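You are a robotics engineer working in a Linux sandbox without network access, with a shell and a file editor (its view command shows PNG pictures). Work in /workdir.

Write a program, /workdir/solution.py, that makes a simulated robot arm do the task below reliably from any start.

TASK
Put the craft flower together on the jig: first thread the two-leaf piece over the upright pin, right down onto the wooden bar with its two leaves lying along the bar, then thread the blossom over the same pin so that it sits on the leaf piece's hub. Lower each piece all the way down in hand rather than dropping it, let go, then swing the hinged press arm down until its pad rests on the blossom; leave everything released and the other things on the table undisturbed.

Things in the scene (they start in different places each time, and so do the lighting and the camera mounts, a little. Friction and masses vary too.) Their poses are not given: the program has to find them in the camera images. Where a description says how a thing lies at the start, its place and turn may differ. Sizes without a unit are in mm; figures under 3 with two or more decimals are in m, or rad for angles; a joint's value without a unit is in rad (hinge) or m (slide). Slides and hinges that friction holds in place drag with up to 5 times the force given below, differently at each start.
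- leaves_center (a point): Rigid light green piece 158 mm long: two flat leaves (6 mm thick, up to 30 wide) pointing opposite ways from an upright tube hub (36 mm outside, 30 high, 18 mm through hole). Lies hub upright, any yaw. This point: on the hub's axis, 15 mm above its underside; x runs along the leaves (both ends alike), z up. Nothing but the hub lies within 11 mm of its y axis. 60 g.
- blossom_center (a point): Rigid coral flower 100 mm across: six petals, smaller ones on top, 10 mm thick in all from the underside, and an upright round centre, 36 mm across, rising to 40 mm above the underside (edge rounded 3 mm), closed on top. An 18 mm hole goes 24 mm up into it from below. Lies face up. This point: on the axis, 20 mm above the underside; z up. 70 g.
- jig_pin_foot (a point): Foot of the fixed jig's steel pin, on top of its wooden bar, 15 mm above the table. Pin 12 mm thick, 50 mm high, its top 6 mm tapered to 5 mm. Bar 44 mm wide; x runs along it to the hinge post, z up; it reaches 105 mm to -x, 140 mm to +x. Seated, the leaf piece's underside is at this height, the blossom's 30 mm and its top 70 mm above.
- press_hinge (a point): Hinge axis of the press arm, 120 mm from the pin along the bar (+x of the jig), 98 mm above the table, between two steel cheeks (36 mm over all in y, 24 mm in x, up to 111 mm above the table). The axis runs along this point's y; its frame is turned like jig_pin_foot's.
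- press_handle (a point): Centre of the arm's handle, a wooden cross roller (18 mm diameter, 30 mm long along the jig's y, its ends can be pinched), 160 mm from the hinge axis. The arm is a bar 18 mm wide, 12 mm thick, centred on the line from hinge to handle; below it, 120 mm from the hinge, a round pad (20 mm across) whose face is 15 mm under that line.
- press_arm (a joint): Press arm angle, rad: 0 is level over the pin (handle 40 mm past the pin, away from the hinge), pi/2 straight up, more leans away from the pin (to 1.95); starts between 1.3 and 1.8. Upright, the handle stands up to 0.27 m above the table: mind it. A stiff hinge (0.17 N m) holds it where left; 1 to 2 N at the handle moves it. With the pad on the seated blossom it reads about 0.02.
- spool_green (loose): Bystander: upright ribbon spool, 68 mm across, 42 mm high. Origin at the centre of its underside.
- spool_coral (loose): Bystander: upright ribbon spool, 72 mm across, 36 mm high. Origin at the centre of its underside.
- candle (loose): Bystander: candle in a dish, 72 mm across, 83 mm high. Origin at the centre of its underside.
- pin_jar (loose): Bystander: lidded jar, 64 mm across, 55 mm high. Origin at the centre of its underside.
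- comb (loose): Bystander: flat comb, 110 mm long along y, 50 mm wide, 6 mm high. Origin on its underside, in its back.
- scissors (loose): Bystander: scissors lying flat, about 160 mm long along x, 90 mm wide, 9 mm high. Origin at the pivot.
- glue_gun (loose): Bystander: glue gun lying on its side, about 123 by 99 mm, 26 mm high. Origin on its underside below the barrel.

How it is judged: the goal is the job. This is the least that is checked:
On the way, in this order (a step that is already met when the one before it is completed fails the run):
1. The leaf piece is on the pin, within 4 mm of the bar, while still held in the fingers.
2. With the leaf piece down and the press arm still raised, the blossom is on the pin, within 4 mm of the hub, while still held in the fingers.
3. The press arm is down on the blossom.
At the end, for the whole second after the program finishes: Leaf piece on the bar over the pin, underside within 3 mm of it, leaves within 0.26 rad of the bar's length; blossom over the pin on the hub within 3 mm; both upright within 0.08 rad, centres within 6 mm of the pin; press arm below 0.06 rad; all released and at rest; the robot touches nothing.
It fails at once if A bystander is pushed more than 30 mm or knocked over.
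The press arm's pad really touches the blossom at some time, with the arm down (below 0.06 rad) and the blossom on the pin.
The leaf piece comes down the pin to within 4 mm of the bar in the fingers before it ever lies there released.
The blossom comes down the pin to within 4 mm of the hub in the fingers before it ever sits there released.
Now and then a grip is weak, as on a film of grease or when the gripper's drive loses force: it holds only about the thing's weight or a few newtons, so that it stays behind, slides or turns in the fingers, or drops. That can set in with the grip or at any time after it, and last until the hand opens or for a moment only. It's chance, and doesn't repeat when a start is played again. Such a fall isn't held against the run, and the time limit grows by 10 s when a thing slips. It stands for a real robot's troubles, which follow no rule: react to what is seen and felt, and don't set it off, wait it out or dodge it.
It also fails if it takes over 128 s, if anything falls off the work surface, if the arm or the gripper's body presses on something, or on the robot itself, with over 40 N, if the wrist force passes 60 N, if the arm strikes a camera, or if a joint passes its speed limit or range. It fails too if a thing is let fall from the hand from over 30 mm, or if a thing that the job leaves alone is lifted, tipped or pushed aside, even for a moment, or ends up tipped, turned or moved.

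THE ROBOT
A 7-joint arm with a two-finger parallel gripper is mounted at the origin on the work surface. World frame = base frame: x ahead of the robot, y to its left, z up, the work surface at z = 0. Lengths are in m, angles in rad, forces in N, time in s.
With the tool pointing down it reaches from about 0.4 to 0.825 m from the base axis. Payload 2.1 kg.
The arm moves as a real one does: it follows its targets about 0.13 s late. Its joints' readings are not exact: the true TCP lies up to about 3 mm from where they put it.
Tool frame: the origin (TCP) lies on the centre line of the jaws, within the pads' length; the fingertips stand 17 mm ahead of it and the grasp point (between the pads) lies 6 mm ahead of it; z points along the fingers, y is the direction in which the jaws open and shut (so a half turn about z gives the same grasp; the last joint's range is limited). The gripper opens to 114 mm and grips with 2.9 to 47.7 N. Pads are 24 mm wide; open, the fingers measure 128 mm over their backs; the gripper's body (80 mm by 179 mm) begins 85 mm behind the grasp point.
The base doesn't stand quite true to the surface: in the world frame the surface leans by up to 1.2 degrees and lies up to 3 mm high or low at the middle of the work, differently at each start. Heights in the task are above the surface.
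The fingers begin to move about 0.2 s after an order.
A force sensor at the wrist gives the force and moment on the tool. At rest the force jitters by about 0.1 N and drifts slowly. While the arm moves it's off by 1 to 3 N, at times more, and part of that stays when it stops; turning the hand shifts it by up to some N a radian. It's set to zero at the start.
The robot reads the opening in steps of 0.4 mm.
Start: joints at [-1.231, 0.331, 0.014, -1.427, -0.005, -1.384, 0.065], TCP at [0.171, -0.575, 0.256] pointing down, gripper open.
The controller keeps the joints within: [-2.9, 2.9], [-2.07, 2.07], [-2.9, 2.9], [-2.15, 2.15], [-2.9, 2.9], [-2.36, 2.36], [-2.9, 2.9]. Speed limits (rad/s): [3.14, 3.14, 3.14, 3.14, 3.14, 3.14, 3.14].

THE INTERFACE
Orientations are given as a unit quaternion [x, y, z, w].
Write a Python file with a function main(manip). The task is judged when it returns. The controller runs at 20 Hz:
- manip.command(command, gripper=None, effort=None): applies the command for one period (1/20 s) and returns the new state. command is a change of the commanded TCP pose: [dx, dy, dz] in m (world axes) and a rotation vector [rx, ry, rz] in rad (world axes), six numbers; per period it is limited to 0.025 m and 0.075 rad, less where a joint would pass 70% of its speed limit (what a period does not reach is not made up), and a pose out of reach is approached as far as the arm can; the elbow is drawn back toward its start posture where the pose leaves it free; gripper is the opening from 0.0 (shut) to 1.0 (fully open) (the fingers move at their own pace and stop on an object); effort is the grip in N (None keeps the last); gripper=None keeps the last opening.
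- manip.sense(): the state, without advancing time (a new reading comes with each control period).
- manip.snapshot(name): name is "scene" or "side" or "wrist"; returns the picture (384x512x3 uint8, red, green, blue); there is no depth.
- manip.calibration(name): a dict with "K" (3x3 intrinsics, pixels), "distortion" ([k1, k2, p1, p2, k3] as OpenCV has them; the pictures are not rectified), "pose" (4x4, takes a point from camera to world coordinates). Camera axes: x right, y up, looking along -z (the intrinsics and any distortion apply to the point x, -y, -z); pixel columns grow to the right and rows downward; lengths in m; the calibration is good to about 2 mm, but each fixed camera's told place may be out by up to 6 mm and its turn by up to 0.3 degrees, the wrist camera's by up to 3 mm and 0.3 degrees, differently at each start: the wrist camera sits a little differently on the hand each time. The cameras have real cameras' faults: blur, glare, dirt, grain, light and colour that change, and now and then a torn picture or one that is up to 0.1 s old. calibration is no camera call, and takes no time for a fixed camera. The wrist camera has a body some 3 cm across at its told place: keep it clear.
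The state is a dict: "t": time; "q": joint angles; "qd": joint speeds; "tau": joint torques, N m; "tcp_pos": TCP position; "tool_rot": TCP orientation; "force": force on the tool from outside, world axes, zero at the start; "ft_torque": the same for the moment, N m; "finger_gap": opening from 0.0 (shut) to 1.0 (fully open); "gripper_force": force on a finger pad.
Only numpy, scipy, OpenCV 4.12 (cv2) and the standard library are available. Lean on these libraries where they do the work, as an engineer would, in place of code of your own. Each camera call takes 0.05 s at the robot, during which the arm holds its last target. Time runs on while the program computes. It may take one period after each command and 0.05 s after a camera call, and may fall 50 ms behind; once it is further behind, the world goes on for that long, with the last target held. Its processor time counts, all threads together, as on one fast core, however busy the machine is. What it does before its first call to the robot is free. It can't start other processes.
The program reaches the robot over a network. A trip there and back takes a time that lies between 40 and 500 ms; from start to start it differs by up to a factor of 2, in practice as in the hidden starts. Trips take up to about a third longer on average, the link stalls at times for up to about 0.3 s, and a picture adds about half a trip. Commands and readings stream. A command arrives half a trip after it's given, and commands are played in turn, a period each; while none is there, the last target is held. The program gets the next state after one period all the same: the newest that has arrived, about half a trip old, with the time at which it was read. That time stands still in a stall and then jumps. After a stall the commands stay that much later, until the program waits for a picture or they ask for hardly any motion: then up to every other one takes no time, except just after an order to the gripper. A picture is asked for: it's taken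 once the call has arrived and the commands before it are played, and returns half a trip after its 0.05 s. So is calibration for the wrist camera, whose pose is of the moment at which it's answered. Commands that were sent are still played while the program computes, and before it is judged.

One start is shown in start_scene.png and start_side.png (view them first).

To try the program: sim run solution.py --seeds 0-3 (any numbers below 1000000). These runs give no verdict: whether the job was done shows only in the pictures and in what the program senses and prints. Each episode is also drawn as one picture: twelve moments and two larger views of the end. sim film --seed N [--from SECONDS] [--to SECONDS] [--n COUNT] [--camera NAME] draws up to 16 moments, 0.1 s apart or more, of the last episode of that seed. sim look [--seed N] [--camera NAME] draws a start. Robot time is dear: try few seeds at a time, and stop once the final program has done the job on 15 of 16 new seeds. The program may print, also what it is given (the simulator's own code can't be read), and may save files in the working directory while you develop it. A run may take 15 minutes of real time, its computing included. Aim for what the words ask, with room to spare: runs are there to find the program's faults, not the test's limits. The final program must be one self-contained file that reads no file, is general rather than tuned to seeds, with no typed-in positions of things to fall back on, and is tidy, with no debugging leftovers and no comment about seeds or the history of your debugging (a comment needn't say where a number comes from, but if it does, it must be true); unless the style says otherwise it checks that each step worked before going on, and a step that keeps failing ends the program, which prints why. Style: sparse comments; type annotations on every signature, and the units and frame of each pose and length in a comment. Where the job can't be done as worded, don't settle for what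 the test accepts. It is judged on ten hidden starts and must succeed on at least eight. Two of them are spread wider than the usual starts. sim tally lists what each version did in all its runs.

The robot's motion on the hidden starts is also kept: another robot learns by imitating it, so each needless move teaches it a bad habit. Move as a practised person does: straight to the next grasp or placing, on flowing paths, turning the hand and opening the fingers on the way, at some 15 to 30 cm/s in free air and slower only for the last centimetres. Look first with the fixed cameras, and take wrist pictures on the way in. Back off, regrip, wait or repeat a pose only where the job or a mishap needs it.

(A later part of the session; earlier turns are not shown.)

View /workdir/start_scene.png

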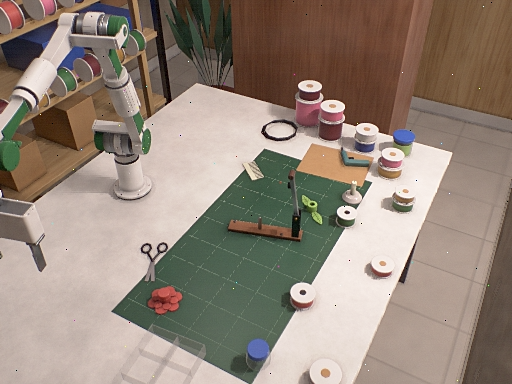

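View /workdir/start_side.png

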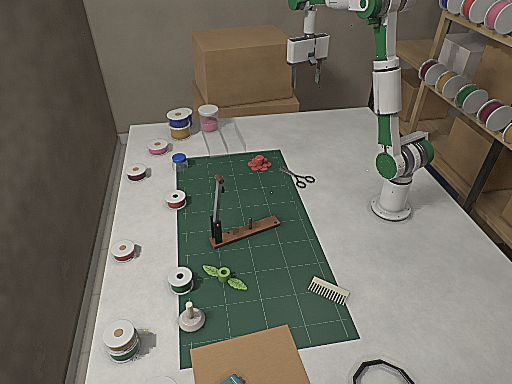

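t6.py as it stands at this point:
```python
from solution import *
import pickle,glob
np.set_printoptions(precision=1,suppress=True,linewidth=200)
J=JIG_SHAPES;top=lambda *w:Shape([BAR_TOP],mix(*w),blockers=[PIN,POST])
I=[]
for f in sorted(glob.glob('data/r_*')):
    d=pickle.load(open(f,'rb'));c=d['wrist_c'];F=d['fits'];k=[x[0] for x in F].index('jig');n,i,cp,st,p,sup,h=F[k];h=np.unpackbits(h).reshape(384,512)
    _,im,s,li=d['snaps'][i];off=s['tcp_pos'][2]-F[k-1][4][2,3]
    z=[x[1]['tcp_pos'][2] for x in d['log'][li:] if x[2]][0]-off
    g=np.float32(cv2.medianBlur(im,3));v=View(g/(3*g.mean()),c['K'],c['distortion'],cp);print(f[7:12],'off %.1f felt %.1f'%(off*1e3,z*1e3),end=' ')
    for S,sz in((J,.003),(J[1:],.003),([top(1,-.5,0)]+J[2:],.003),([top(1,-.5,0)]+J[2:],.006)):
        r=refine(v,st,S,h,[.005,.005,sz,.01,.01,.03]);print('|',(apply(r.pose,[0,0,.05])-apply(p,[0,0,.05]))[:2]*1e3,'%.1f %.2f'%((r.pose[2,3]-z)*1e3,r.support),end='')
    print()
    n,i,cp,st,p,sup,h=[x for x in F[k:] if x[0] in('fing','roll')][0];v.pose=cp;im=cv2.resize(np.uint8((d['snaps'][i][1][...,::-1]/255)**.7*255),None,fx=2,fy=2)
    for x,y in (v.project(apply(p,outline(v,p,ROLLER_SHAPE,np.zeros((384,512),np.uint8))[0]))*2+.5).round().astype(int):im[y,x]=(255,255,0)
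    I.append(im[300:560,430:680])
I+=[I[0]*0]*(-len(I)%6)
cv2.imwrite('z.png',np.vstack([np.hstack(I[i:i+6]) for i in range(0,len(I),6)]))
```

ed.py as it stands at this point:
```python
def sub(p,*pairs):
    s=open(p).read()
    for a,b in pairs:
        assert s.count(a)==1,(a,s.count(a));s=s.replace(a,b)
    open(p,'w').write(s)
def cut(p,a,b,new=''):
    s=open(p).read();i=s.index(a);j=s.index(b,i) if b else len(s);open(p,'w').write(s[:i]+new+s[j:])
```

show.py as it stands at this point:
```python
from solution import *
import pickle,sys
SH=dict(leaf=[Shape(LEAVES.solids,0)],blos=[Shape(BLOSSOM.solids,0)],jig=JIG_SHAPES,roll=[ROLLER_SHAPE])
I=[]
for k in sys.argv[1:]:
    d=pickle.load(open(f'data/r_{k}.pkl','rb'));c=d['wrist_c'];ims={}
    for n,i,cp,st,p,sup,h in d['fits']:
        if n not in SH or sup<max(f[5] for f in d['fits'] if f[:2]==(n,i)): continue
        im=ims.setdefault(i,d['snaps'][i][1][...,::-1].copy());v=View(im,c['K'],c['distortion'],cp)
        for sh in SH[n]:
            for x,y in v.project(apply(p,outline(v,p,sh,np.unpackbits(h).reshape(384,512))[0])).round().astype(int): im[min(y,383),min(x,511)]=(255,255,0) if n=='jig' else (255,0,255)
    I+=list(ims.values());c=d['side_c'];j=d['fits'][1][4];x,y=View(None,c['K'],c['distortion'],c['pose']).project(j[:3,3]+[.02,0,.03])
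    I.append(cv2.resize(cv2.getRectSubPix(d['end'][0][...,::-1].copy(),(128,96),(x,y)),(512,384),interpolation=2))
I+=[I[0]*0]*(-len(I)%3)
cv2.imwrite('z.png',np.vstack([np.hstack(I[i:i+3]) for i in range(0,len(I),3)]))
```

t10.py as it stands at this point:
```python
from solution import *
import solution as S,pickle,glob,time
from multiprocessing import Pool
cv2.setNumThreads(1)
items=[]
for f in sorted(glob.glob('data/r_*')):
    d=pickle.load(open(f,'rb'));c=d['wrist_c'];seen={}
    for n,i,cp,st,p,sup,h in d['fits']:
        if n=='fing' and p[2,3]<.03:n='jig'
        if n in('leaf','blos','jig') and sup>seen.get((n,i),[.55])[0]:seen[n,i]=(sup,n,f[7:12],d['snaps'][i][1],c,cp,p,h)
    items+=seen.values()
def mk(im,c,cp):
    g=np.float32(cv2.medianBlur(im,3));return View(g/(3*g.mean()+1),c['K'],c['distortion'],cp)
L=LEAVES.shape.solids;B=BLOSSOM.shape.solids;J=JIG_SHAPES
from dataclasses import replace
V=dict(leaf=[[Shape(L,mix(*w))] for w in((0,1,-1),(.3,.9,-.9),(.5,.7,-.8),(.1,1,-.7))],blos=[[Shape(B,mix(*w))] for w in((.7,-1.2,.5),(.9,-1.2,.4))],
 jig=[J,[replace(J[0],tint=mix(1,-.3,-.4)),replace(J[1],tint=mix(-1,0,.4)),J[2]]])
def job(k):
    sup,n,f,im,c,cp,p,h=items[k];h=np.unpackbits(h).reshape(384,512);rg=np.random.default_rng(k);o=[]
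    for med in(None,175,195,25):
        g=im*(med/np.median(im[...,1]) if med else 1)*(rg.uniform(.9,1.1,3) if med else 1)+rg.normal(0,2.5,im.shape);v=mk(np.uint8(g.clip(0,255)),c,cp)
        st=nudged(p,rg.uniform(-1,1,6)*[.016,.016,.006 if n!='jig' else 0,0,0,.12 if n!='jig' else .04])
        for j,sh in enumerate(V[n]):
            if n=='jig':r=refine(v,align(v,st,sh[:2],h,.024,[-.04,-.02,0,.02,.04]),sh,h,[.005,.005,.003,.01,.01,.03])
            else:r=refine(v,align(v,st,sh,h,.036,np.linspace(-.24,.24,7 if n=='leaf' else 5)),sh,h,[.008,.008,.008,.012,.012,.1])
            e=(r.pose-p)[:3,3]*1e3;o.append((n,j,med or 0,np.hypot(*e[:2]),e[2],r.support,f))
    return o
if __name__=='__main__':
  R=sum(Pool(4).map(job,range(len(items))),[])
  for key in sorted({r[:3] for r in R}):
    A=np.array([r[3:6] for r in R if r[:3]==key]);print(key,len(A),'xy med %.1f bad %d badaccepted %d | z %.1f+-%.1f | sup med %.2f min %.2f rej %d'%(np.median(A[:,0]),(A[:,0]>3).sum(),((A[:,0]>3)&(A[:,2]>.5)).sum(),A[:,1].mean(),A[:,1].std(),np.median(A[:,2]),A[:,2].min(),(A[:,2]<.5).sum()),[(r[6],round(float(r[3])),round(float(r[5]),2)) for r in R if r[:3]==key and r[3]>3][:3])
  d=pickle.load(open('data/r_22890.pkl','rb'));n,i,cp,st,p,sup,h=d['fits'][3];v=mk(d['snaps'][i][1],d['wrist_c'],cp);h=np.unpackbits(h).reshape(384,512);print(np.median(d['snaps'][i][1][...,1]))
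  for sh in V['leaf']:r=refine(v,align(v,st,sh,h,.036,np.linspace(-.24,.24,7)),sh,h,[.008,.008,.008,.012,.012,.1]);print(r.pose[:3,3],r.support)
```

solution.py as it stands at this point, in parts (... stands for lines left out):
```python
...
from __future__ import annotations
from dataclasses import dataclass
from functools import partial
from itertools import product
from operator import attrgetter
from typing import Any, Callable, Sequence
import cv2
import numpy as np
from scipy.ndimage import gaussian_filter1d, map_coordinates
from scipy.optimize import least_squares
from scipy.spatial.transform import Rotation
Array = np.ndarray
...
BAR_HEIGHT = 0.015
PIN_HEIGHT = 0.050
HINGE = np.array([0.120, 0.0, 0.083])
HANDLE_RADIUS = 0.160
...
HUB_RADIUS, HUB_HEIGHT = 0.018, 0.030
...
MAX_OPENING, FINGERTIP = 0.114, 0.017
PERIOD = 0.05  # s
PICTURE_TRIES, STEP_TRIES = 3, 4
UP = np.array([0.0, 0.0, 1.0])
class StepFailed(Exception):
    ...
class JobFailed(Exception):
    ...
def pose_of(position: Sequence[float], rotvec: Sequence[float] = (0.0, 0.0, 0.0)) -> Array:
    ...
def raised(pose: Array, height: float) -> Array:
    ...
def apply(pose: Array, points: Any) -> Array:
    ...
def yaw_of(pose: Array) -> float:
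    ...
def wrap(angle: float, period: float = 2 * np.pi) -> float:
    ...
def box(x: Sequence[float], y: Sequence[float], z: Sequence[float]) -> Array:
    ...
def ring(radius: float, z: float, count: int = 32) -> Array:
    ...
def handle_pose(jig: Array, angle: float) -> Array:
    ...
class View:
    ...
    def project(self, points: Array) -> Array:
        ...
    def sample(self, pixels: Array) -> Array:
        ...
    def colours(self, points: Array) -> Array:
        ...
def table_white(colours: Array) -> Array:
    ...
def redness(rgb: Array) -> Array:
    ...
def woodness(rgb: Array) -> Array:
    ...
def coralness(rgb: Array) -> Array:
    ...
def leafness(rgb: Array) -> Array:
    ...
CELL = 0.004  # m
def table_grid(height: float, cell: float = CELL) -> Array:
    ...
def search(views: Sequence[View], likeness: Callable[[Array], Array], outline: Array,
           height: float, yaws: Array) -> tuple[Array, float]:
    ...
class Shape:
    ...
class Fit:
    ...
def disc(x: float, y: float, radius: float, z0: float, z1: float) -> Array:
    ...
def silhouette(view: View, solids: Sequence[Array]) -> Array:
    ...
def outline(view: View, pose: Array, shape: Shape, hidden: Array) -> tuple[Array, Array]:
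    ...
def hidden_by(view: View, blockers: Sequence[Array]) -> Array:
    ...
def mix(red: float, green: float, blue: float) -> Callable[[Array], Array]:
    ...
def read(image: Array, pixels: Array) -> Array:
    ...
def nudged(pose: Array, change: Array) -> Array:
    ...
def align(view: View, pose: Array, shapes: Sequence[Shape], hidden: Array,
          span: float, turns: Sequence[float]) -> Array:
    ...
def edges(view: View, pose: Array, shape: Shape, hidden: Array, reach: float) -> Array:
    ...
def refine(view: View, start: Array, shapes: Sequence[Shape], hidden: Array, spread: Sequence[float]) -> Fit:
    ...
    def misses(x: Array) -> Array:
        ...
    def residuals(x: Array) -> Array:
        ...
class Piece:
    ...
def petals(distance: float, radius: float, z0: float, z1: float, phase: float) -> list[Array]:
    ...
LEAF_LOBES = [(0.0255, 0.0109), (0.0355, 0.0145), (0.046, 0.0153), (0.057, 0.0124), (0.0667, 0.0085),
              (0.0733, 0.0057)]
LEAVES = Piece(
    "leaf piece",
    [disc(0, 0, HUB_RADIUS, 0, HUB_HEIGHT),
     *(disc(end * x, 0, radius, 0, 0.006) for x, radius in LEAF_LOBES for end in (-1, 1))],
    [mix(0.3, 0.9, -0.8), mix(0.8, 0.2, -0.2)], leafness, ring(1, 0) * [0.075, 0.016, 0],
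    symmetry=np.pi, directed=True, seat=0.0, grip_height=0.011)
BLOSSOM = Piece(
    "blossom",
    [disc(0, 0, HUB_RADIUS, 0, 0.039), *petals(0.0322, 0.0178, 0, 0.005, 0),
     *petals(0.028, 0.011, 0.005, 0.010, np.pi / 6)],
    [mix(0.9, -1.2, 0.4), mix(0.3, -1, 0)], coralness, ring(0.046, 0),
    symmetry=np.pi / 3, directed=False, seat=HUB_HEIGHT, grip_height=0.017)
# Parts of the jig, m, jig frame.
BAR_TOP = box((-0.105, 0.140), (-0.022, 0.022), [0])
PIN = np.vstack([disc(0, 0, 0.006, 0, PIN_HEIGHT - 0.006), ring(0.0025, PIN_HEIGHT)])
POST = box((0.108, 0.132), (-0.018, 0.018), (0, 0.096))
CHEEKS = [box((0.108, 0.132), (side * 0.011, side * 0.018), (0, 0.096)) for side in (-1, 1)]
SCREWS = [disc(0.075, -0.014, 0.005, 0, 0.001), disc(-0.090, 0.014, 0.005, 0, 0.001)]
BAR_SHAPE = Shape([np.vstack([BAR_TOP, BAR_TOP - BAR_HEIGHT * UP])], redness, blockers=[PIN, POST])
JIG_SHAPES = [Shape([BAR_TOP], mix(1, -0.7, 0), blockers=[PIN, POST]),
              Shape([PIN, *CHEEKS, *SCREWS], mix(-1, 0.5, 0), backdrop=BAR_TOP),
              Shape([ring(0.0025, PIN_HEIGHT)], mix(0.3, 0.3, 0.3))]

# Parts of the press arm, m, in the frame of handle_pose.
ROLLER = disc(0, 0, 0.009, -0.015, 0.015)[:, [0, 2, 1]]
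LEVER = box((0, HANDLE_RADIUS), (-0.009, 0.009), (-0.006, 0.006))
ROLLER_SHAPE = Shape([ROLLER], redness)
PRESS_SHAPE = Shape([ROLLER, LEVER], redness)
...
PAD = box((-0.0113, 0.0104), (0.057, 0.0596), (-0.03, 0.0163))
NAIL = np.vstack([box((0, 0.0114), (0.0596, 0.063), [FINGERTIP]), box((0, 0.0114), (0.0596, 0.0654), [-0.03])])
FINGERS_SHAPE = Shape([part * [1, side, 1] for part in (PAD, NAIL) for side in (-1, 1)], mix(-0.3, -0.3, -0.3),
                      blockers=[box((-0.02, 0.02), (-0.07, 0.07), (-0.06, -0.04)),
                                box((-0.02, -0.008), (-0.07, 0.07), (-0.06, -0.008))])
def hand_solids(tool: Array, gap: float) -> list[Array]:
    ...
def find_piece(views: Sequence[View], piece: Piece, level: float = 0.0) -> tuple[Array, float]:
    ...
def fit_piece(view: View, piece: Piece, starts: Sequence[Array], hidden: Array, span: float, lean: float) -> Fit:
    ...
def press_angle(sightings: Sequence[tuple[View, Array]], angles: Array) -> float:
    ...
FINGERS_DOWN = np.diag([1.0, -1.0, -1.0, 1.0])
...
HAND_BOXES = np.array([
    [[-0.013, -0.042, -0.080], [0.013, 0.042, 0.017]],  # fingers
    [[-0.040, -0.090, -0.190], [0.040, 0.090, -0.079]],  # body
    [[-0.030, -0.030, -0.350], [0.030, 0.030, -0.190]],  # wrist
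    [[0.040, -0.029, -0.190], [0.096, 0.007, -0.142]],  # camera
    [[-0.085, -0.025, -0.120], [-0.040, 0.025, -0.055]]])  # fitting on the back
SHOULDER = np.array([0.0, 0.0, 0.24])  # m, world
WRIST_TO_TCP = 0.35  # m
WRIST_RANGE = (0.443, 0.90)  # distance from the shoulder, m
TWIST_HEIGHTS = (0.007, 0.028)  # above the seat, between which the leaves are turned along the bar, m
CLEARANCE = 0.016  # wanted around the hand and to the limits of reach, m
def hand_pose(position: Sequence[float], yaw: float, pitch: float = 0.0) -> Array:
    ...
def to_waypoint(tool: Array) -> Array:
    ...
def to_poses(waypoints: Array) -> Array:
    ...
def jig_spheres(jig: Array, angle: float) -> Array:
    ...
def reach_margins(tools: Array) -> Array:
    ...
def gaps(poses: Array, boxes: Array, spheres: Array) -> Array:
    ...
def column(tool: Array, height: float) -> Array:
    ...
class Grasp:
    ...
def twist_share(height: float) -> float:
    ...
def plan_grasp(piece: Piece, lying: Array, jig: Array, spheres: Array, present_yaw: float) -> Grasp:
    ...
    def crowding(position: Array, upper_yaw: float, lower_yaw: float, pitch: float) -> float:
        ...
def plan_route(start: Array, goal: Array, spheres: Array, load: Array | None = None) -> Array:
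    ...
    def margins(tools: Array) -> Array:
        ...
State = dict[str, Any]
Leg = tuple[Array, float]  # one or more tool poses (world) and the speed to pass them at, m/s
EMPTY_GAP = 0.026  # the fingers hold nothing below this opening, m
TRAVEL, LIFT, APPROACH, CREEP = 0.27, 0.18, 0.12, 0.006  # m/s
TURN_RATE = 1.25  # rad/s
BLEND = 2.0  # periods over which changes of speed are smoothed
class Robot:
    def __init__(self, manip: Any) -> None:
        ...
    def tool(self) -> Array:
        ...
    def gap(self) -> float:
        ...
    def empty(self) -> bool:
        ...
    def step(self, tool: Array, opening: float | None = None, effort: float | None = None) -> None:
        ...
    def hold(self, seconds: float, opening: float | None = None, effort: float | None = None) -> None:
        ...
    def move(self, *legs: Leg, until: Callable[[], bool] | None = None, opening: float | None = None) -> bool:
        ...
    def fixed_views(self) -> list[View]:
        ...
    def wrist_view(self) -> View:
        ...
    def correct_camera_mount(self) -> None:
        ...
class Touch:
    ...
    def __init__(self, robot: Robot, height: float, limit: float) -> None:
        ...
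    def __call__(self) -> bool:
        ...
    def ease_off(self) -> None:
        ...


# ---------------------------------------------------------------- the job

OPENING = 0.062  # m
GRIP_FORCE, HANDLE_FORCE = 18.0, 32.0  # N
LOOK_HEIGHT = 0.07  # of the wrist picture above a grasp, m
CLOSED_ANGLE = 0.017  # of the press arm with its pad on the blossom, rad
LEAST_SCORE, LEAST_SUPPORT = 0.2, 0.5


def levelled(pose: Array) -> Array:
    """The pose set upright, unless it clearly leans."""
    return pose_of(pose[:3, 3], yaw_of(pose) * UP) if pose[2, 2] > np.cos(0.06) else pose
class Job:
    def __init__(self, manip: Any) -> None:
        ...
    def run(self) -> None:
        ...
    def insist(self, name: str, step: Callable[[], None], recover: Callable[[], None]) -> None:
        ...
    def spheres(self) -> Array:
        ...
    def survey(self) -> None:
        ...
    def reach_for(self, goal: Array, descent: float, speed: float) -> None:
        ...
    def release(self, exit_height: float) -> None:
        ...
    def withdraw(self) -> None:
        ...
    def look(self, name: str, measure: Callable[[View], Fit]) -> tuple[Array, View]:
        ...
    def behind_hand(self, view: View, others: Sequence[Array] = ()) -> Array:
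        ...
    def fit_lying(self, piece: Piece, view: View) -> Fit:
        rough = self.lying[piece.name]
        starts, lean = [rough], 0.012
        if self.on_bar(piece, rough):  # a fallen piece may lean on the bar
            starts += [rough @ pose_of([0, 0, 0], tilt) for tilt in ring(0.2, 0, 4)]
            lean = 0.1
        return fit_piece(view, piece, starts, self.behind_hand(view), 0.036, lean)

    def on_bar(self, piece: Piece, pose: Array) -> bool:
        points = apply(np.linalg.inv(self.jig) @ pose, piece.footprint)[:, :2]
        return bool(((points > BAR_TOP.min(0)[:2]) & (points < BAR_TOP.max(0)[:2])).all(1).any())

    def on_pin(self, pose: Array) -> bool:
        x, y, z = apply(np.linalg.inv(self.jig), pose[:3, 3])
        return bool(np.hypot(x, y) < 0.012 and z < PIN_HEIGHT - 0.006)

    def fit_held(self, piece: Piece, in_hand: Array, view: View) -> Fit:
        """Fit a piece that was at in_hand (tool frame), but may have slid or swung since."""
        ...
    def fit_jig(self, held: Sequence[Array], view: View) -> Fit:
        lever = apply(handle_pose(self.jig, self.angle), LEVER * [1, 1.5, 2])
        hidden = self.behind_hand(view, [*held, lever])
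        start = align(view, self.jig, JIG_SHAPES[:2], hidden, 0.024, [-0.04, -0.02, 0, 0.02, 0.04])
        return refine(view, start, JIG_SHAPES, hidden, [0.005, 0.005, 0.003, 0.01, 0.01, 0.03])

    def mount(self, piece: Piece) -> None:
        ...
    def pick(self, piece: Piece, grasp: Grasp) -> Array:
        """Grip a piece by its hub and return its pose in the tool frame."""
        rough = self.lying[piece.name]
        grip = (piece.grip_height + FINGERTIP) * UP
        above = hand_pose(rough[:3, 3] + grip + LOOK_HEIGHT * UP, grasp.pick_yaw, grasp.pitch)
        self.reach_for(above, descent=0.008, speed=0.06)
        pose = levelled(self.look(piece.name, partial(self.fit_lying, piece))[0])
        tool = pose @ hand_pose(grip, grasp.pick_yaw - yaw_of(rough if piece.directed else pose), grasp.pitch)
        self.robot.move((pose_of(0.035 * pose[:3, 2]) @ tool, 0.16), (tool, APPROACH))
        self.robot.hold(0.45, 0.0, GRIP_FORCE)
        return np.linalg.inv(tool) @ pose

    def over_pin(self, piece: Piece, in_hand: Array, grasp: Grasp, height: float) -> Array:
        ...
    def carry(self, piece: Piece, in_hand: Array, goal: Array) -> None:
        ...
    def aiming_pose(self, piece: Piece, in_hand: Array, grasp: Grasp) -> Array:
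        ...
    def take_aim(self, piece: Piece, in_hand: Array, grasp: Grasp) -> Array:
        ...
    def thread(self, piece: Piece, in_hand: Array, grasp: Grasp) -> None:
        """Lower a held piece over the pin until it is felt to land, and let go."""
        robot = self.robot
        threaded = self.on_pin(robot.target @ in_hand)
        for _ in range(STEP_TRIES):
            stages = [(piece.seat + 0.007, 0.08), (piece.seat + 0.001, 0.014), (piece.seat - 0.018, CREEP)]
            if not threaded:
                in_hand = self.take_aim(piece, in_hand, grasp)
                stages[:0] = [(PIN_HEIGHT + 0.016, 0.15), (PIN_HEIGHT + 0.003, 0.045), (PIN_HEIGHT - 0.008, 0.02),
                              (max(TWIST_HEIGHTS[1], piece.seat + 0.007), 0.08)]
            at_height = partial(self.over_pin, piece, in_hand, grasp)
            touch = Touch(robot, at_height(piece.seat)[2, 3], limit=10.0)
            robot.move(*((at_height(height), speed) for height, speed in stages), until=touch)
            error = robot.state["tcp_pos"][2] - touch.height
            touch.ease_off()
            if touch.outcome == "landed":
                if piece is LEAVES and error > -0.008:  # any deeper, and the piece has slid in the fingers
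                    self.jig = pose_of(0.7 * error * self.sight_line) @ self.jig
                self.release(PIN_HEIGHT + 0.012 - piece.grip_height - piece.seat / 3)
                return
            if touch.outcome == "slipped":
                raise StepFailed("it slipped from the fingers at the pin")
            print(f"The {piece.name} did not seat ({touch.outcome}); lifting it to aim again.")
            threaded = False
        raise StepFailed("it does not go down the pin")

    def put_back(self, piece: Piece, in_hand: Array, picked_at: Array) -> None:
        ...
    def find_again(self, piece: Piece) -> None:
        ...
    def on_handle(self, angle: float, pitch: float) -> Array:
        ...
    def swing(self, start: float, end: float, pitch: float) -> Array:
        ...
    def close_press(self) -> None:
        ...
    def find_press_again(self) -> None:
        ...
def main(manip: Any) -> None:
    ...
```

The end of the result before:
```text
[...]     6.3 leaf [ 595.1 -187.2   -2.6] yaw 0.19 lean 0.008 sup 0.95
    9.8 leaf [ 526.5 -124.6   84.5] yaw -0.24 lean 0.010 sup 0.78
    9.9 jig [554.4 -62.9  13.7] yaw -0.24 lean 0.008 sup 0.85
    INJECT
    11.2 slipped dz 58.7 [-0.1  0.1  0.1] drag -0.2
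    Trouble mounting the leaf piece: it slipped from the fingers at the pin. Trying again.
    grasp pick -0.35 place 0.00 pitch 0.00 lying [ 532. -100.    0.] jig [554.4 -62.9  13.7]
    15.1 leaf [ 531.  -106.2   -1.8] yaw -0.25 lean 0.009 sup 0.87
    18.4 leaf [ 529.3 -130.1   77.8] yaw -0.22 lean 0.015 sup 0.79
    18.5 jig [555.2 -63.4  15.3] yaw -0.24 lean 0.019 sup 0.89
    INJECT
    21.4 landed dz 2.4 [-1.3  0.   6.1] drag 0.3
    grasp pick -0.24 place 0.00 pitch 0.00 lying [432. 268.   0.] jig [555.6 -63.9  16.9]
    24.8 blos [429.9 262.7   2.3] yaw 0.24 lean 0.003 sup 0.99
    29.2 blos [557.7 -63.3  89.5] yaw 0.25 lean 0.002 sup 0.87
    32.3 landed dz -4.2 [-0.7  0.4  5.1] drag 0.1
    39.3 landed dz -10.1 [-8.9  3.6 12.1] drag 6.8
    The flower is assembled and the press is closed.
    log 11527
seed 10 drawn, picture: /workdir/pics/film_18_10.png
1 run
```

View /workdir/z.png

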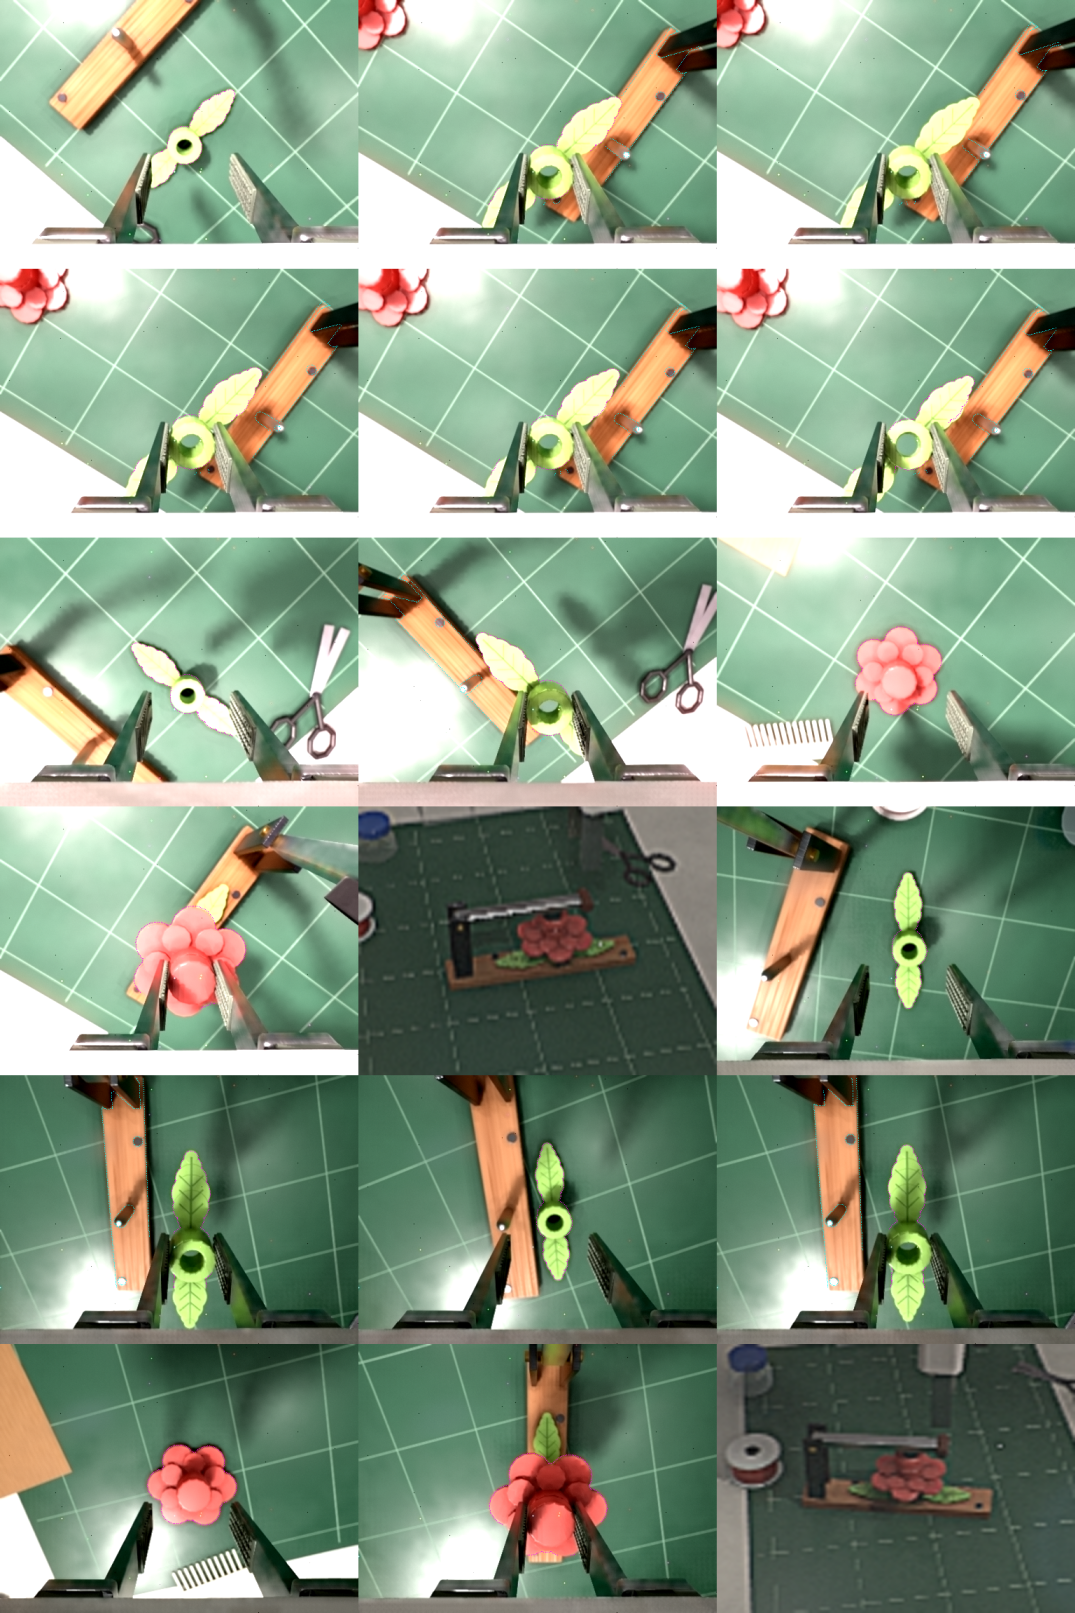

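```bash
cd /workdir; cat > t6.py <<'E'
from solution import *
import pickle,glob
from dataclasses import replace
np.set_printoptions(precision=1,suppress=True,linewidth=200)
J=JIG_SHAPES;far=replace(J[0],blockers=[PIN,POST,*BAR_SHAPE.solids])
VS=[(J,.003),([far]+J[1:],.003),([far]+J[1:]+[BAR_SHAPE],.003),([far]+J[1:],.001),([far]+J[1:]+[BAR_SHAPE],.001),([far]+J[1:]+J[1:]+J[2:],.001)];E=[];I=[]
for f in sorted(glob.glob('data/r_*')):
    d=pickle.load(open(f,'rb'));c=d['wrist_c'];F=[(('jig',)+x[1:]) if x[0]=='fing' and x[4][2,3]<.03 else x for x in d['fits']];k=[x[0] for x in F].index('jig');n,i,cp,st,p,sup,h=F[k];h=np.unpackbits(h).reshape(384,512)
    def inh(x):
        s=d['snaps'][x[1]][2];R=Rotation.from_quat(s['tool_rot']).as_matrix();return pose_of([0,0,0],-yaw_of(R)*UP)[:3,:3]@(x[4][:3,3]-s['tcp_pos'])*1e3
    b=[x for x in F if x[0]=='blos' and x[4][2,3]>.05][0];li=d['snaps'][b[1]][3]
    z=[x[1]['tcp_pos'][2] for x in d['log'][li:] if x[2]][0]-.03-(34-inh(b)[2])/2e3
    im=d['snaps'][i][1];g=np.float32(cv2.medianBlur(im,3));v=View(g/(3*g.mean()),c['K'],c['distortion'],cp);print(f[7:12],inh(F[k-1]),inh(b),'felt %.1f'%(z*1e3),end=' ');e=[]
    for S,sz in VS:
        s0=align(v,st,S[:2],h,.024,[-.02,0,.02]);r=refine(v,s0,S,h,[.005,.005,sz,.01*sz/.003,.01*sz/.003,.03]);e.append((r.pose[2,3]-z)*1e3);print('| %.1f %.2f'%(e[-1],r.support),end='')
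        if len(e)==4:
            o=cv2.resize(im[...,::-1],None,fx=1.5,fy=1.5);print((r.pose-p)[:2,3]*1e3,end='')
            for sh in S:
                for x,y in (v.project(apply(r.pose,outline(v,r.pose,sh,h)[0]))*1.5+.25).round().astype(int):o[y,x]=(255,255,0)
            I.append(cv2.getRectSubPix(o,(330,330),tuple(1.5*v.project(apply(r.pose,[.05,0,.02])))))
    print();E.append(e)
print(np.mean(E,0),np.std(E,0),np.abs(E).max(0));I+=[I[0]*0]*(-len(I)%5)
cv2.imwrite('z.png',np.vstack([np.hstack(I[i:i+5]) for i in range(0,len(I),5)]))
E
python3 t6.py
```

View /workdir/z.png

```text
05710 [  2.2   0.  -28.6] [  0.3   0.2 -34.3] felt 15.3 | -1.4 0.80| -2.3 0.77| -1.7 0.76| -0.9 0.72[ 0.3 -0.1]| -0.7 0.77| -1.0 0.70
07061 [ -1.   -1.  -32.1] [  0.   -0.2 -33.8] felt 15.1 | 4.1 0.82| 4.2 0.78| 5.0 0.57| 0.5 0.65[-0.2 -1.5]| 0.4 0.57| 2.0 0.64
11527 [ -5.    0.2 -31.5] [  0.7   0.5 -33.9] felt 12.6 | 1.1 0.85| 1.3 0.84| 2.2 0.75| 1.7 0.83[-0.  -0.2]| 2.1 0.74| 1.2 0.80
21166 [ -4.3   0.1 -30.2] [  0.4   0.1 -34.1] felt 16.7 | -0.1 0.88| -0.2 0.86| 0.8 0.84| -1.1 0.86[0.  0.3]| -0.5 0.80| -0.9 0.81
22890 [ -0.9   0.1 -29.4] [  1.2   1.2 -34.9] felt 14.6 | -1.2 0.49| -2.7 0.64| 0.6 0.57| -0.1 0.58[-0.6  0.3]| 0.4 0.58| -0.6 0.53
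29110 [  0.6   0.4 -30.2] [  1.    1.3 -35.2] felt 17.7 | -1.3 0.81| -1.8 0.78| -1.4 0.73| -2.5 0.77[0.3 0.5]| -2.4 0.70| -2.4 0.72
36085 [  0.2  -3.  -39.6] [  1.5  -0.2 -34. ] felt 23.5 | -9.8 0.77| -10.1 0.79| -11.0 0.73| -9.0 0.78[-0.1  0.3]| -10.2 0.76| -9.0 0.75
36598 [  0.4   0.6 -30.2] [  1.3  -0.  -32.7] felt 13.0 | 1.0 0.57| 1.0 0.76| 1.4 0.68| 1.7 0.75[-0.1 -0.1]| 2.1 0.69| 1.7 0.71
62580 [  0.2   0.4 -26.7] [ -0.1   0.7 -34.2] felt 15.3 | 0.5 0.84| 0.5 0.82| 0.8 0.86| 0.2 0.79[-0.4  0. ]| 0.3 0.83| 0.4 0.72
75988 [  2.2   0.1 -28.1] [ -0.9   0.1 -35.2] felt 13.7 | -2.3 0.64| -2.4 0.64| -1.9 0.64| 1.0 0.58[-0.5  1.5]| -0.1 0.61| 0.5 0.52
77835 [ -0.2   0.5 -28.8] [  0.6   0.7 -33.9] felt 10.7 | 1.8 0.84| 1.8 0.83| 3.8 0.75| 3.2 0.81[-0.1  0.3]| 4.0 0.75| 2.6 0.76
87512 [ -4.8   0.2 -28.5] [  2.    0.2 -33.9] felt 15.0 | -0.2 0.79| -0.3 0.78| 1.3 0.70| -0.3 0.76[0.1 0.1]| 0.4 0.73| -0.4 0.72
92514 [  3.2   0.2 -29.2] [ -0.6   0.7 -34. ] felt 9.4 | 6.7 0.65| 1.3 0.79| 4.5 0.61| 5.3 0.71[ 1.6 -1.2]| 5.7 0.62| 5.3 0.64
[-0.1 -0.7  0.3 -0.   0.1 -0. ] [3.7 3.3 3.9 3.2 3.6 3.2] [ 9.8 10.1 11.   9.  10.2  9. ]
```

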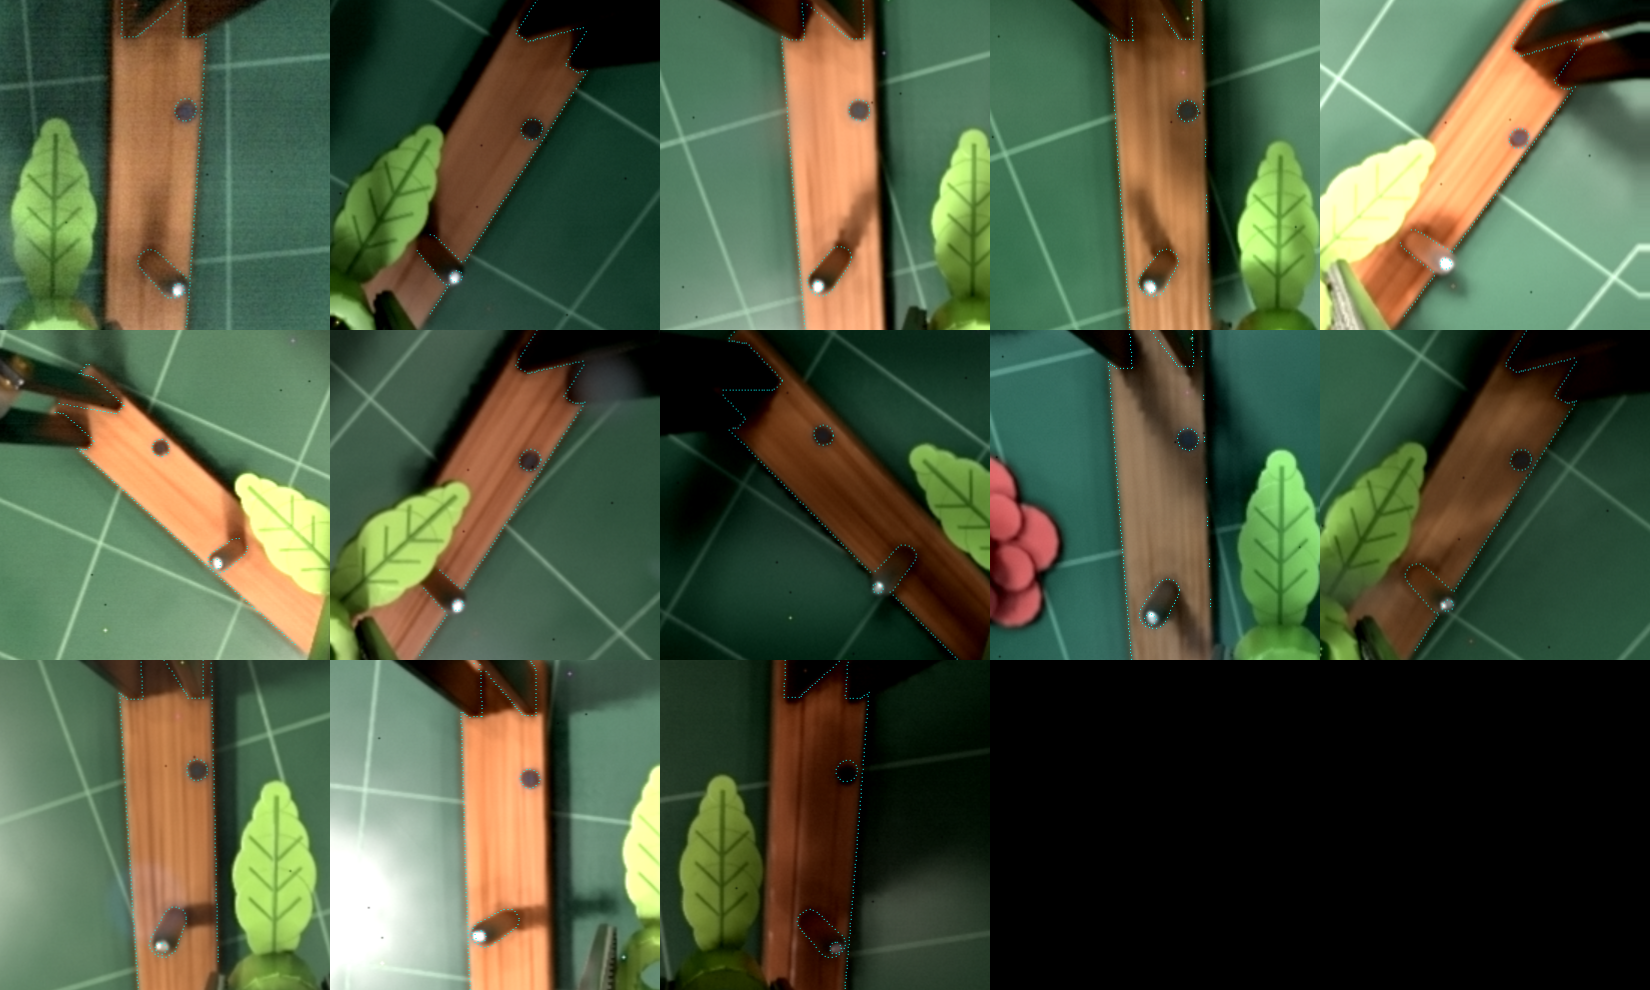

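```bash
cd /workdir; python3 - <<'E'
from ed import *
sub('src/d_models.py',('JIG_SHAPES = [Shape([BAR_TOP], mix(1, -0.7, 0), blockers=[PIN, POST])',"# The bar's near edge is left out: its side face may look like its top or like its shadow.\nJIG_SHAPES = [Shape([BAR_TOP], mix(1, -0.7, 0), blockers=[PIN, POST, *BAR_SHAPE.solids])"))
p='src/f_job.py'
sub(p,('start = align(view, self.jig, JIG','level = pose_of([*self.jig[:2, 3], BAR_HEIGHT], yaw_of(self.jig) * UP)\n        start = align(view, level, JIG'),('[0.005, 0.005, 0.003, 0.01, 0.01, 0.03]','[0.005, 0.005, 0.0022, 0.007, 0.007, 0.03]'),
('0.2, 0.5','0.2, 0.45'),
('''        for _ in range(STEP_TRIES):
            stages''','''        for doubt in AIM_SHIFTS:
            stages'''),
('''            at_height = partial(self.over_pin, piece, in_hand, grasp)
''','''            shift = doubt * self.sight_line * [1, 1, 0]
            self.jig = pose_of(shift) @ self.jig
            at_height = partial(self.over_pin, piece, in_hand, grasp)
'''),('''            if touch.outcome == "slipped":''','''            self.jig = pose_of(-shift) @ self.jig
            if touch.outcome == "slipped":'''),
('CLOSED_ANGLE = ',"AIM_SHIFTS = (0.0, -0.007, 0.007)  # errors in the pin's seen depth that successive tries allow for, m\nCLOSED_ANGLE = "),
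('''        self.robot.move((pose_of(0.035''','''        tips = apply(tool, box((-0.014, 0.014), np.linspace(-0.041, 0.041, 5), [FINGERTIP]))
        tips = tips[self.over_bar(tips)]
        tool = raised(tool, np.max(self.jig[2, 3] + 0.003 - tips[:, 2], initial=0))
        self.robot.move((pose_of(0.035'''))
cut(p,'    def on_bar','    def on_pin','''    def over_bar(self, points: Array) -> Array:
        """Which of the points (m, world) lie over the bar."""
        local = apply(np.linalg.inv(self.jig), points)
        return ((local > BAR_TOP.min(0)) & (local < BAR_TOP.max(0)))[:, :2].all(1)

    def on_bar(self, piece: Piece, pose: Array) -> bool:
        return bool(self.over_bar(apply(pose, piece.footprint)).any())

''')
E
cat src/*.py > solution.py; cat solution.py harness.py > dev.py
python3 - <<'E'
from solution import *
import pickle
np.set_printoptions(precision=1,suppress=True,linewidth=200)
for k in '11527 21166 87512 92514 05710 62580 77835'.split():
    d=pickle.load(open(f'data/r_{k}.pkl','rb'));a=[x for x in d['fits'] if x[0]=='leaf'][0];L=d['log'];i=[j for j,x in enumerate(L) if x[1]['gripper_force']>10][0]
    print(k,*[pose_of([0,0,0],-yaw_of(Rotation.from_quat(L[j][1]['tool_rot']).as_matrix())*UP)[:3,:3]@(a[4][:3,3]-L[j][1]['tcp_pos'])*1e3 for j in(i-8,i-4,i-2,i,i+2,i+4)])
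d=pickle.load(open('data/r_22890.pkl','rb'));c=d['wrist_c']
for n,i,cp,st,p,sup,h in d['fits']:
    if n=='jig':
        g=np.float32(cv2.medianBlur(d['snaps'][i][1],3));v=View(g/(3*g.mean()),c['K'],c['distortion'],cp);h=np.unpackbits(h).reshape(384,512)
        r=refine(v,align(v,pose_of([.488,-.0868,.015]),JIG_SHAPES[:2],h,.024,[-.04,-.02,0,.02,.04]),JIG_SHAPES,h,[0.005, 0.005, 0.0022, 0.007, 0.007, 0.03]);print(apply(r.pose,[0,0,.05])*1e3,round(r.support,2))
E
```

```text
11527 [  1.1   2.  -28.1] [  1.9   1.6 -27.3] [  2.5   1.5 -26.9] [  2.    1.7 -27.2] [  1.6   1.9 -27.6] [  1.3   1.9 -28.6]
21166 [ -3.3   1.3 -29.4] [ -4.4  -0.3 -28.4] [ -3.2  -0.3 -28.1] [ -2.    1.1 -28.5] [ -0.3   1.7 -28.8] [ -1.2   1.6 -30. ]
87512 [ -2.2   0.3 -29.5] [ -1.7  -0.7 -28.5] [ -1.7  -1.3 -28.1] [ -2.4  -1.7 -28.2] [ -3.3  -2.1 -28.5] [ -2.6  -1.7 -29.8]
92514 [ -1.6  -0.3 -27.8] [ -2.1   1.1 -26.9] [ -0.4   0.9 -27.3] [  0.9   1.2 -27.5] [ -0.2   0.3 -27.7] [ -0.8   0.2 -28.9]
05710 [  0.2   0.4 -28.1] [  1.6   2.3 -27.1] [  1.6   2.7 -26.7] [  0.6   1.6 -26.9] [  0.3   1.2 -27.3] [  0.3   0.8 -28.3]
62580 [ -1.6   1.  -29.5] [ -1.2   0.6 -28.5] [ -0.7   0.1 -28.1] [ -0.5   0.  -28. ] [ -0.8   0.1 -28.2] [ -1.    0.3 -29.2]
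77835 [ -1.2  -0.3 -29.2] [ -0.2  -0.2 -28.2] [  0.6  -0.1 -27.8] [  0.7  -0.1 -27.8] [  0.1  -0.2 -28. ] [ -0.3  -0.3 -29.2]
[486.7 -78.2  62.2] 0.63
[487.5 -78.2  63.2] 0.63
[487.7 -79.5  62.8] 0.66
[487.7 -79.2  63.1] 0.69
[487.9 -79.4  63.3] 0.7
[487.1 -78.4  63.7] 0.67
```

```bash
cd /workdir; python3 - <<'E'
from solution import *
import pickle
np.set_printoptions(precision=1,suppress=True,linewidth=200);I=[]
for k in '11527 21166 87512 92514 05710 22890 36598 75988'.split():
    d=pickle.load(open(f'data/r_{k}.pkl','rb'));n,i,cp,st,p,sup,h=[x for x in d['fits'] if x[0]=='leaf'][1];c=d['wrist_c'];_,im,s,_=d['snaps'][i];v=View(im,c['K'],c['distortion'],cp)
    T=pose_of(s['tcp_pos'],Rotation.from_quat(s['tool_rot']).as_rotvec());print(k,apply(np.linalg.inv(T),p[:3,3])*1e3)
    o=cv2.resize(np.uint8((im[...,::-1]/255)**.7*255),None,fx=2.5,fy=2.5)
    for P,col in((apply(p,np.vstack([ring(.018,.03,60),ring(.009,.03),outline(v,p,Shape(LEAVES.solids,0),np.zeros((384,512),np.uint8))[0]])),(255,0,255)),(apply(T,box((-.012,.012),(-.0173,.0173),(.017,0))),(0,0,255))):
        for q in (v.project(P)*2.5+.75).round().astype(int):cv2.circle(o,q,1,col,-1)
    I.append(o[200:930,520:900])
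cv2.imwrite('z.png',np.vstack([np.hstack(I[:4]),np.hstack(I[4:])]))
E
```

View /workdir/z.png

```text
11527 [-5.1 -0.2 31.5]
21166 [-4.5 -0.2 30.2]
87512 [-10.4  -0.3  26.9]
92514 [ 3.1 -0.2 29.2]
05710 [ 2.2  0.  28.6]
22890 [-3.8 -0.2 29.2]
36598 [ 0.3 -0.6 30.2]
75988 [ 2.2 -0.1 28. ]
```

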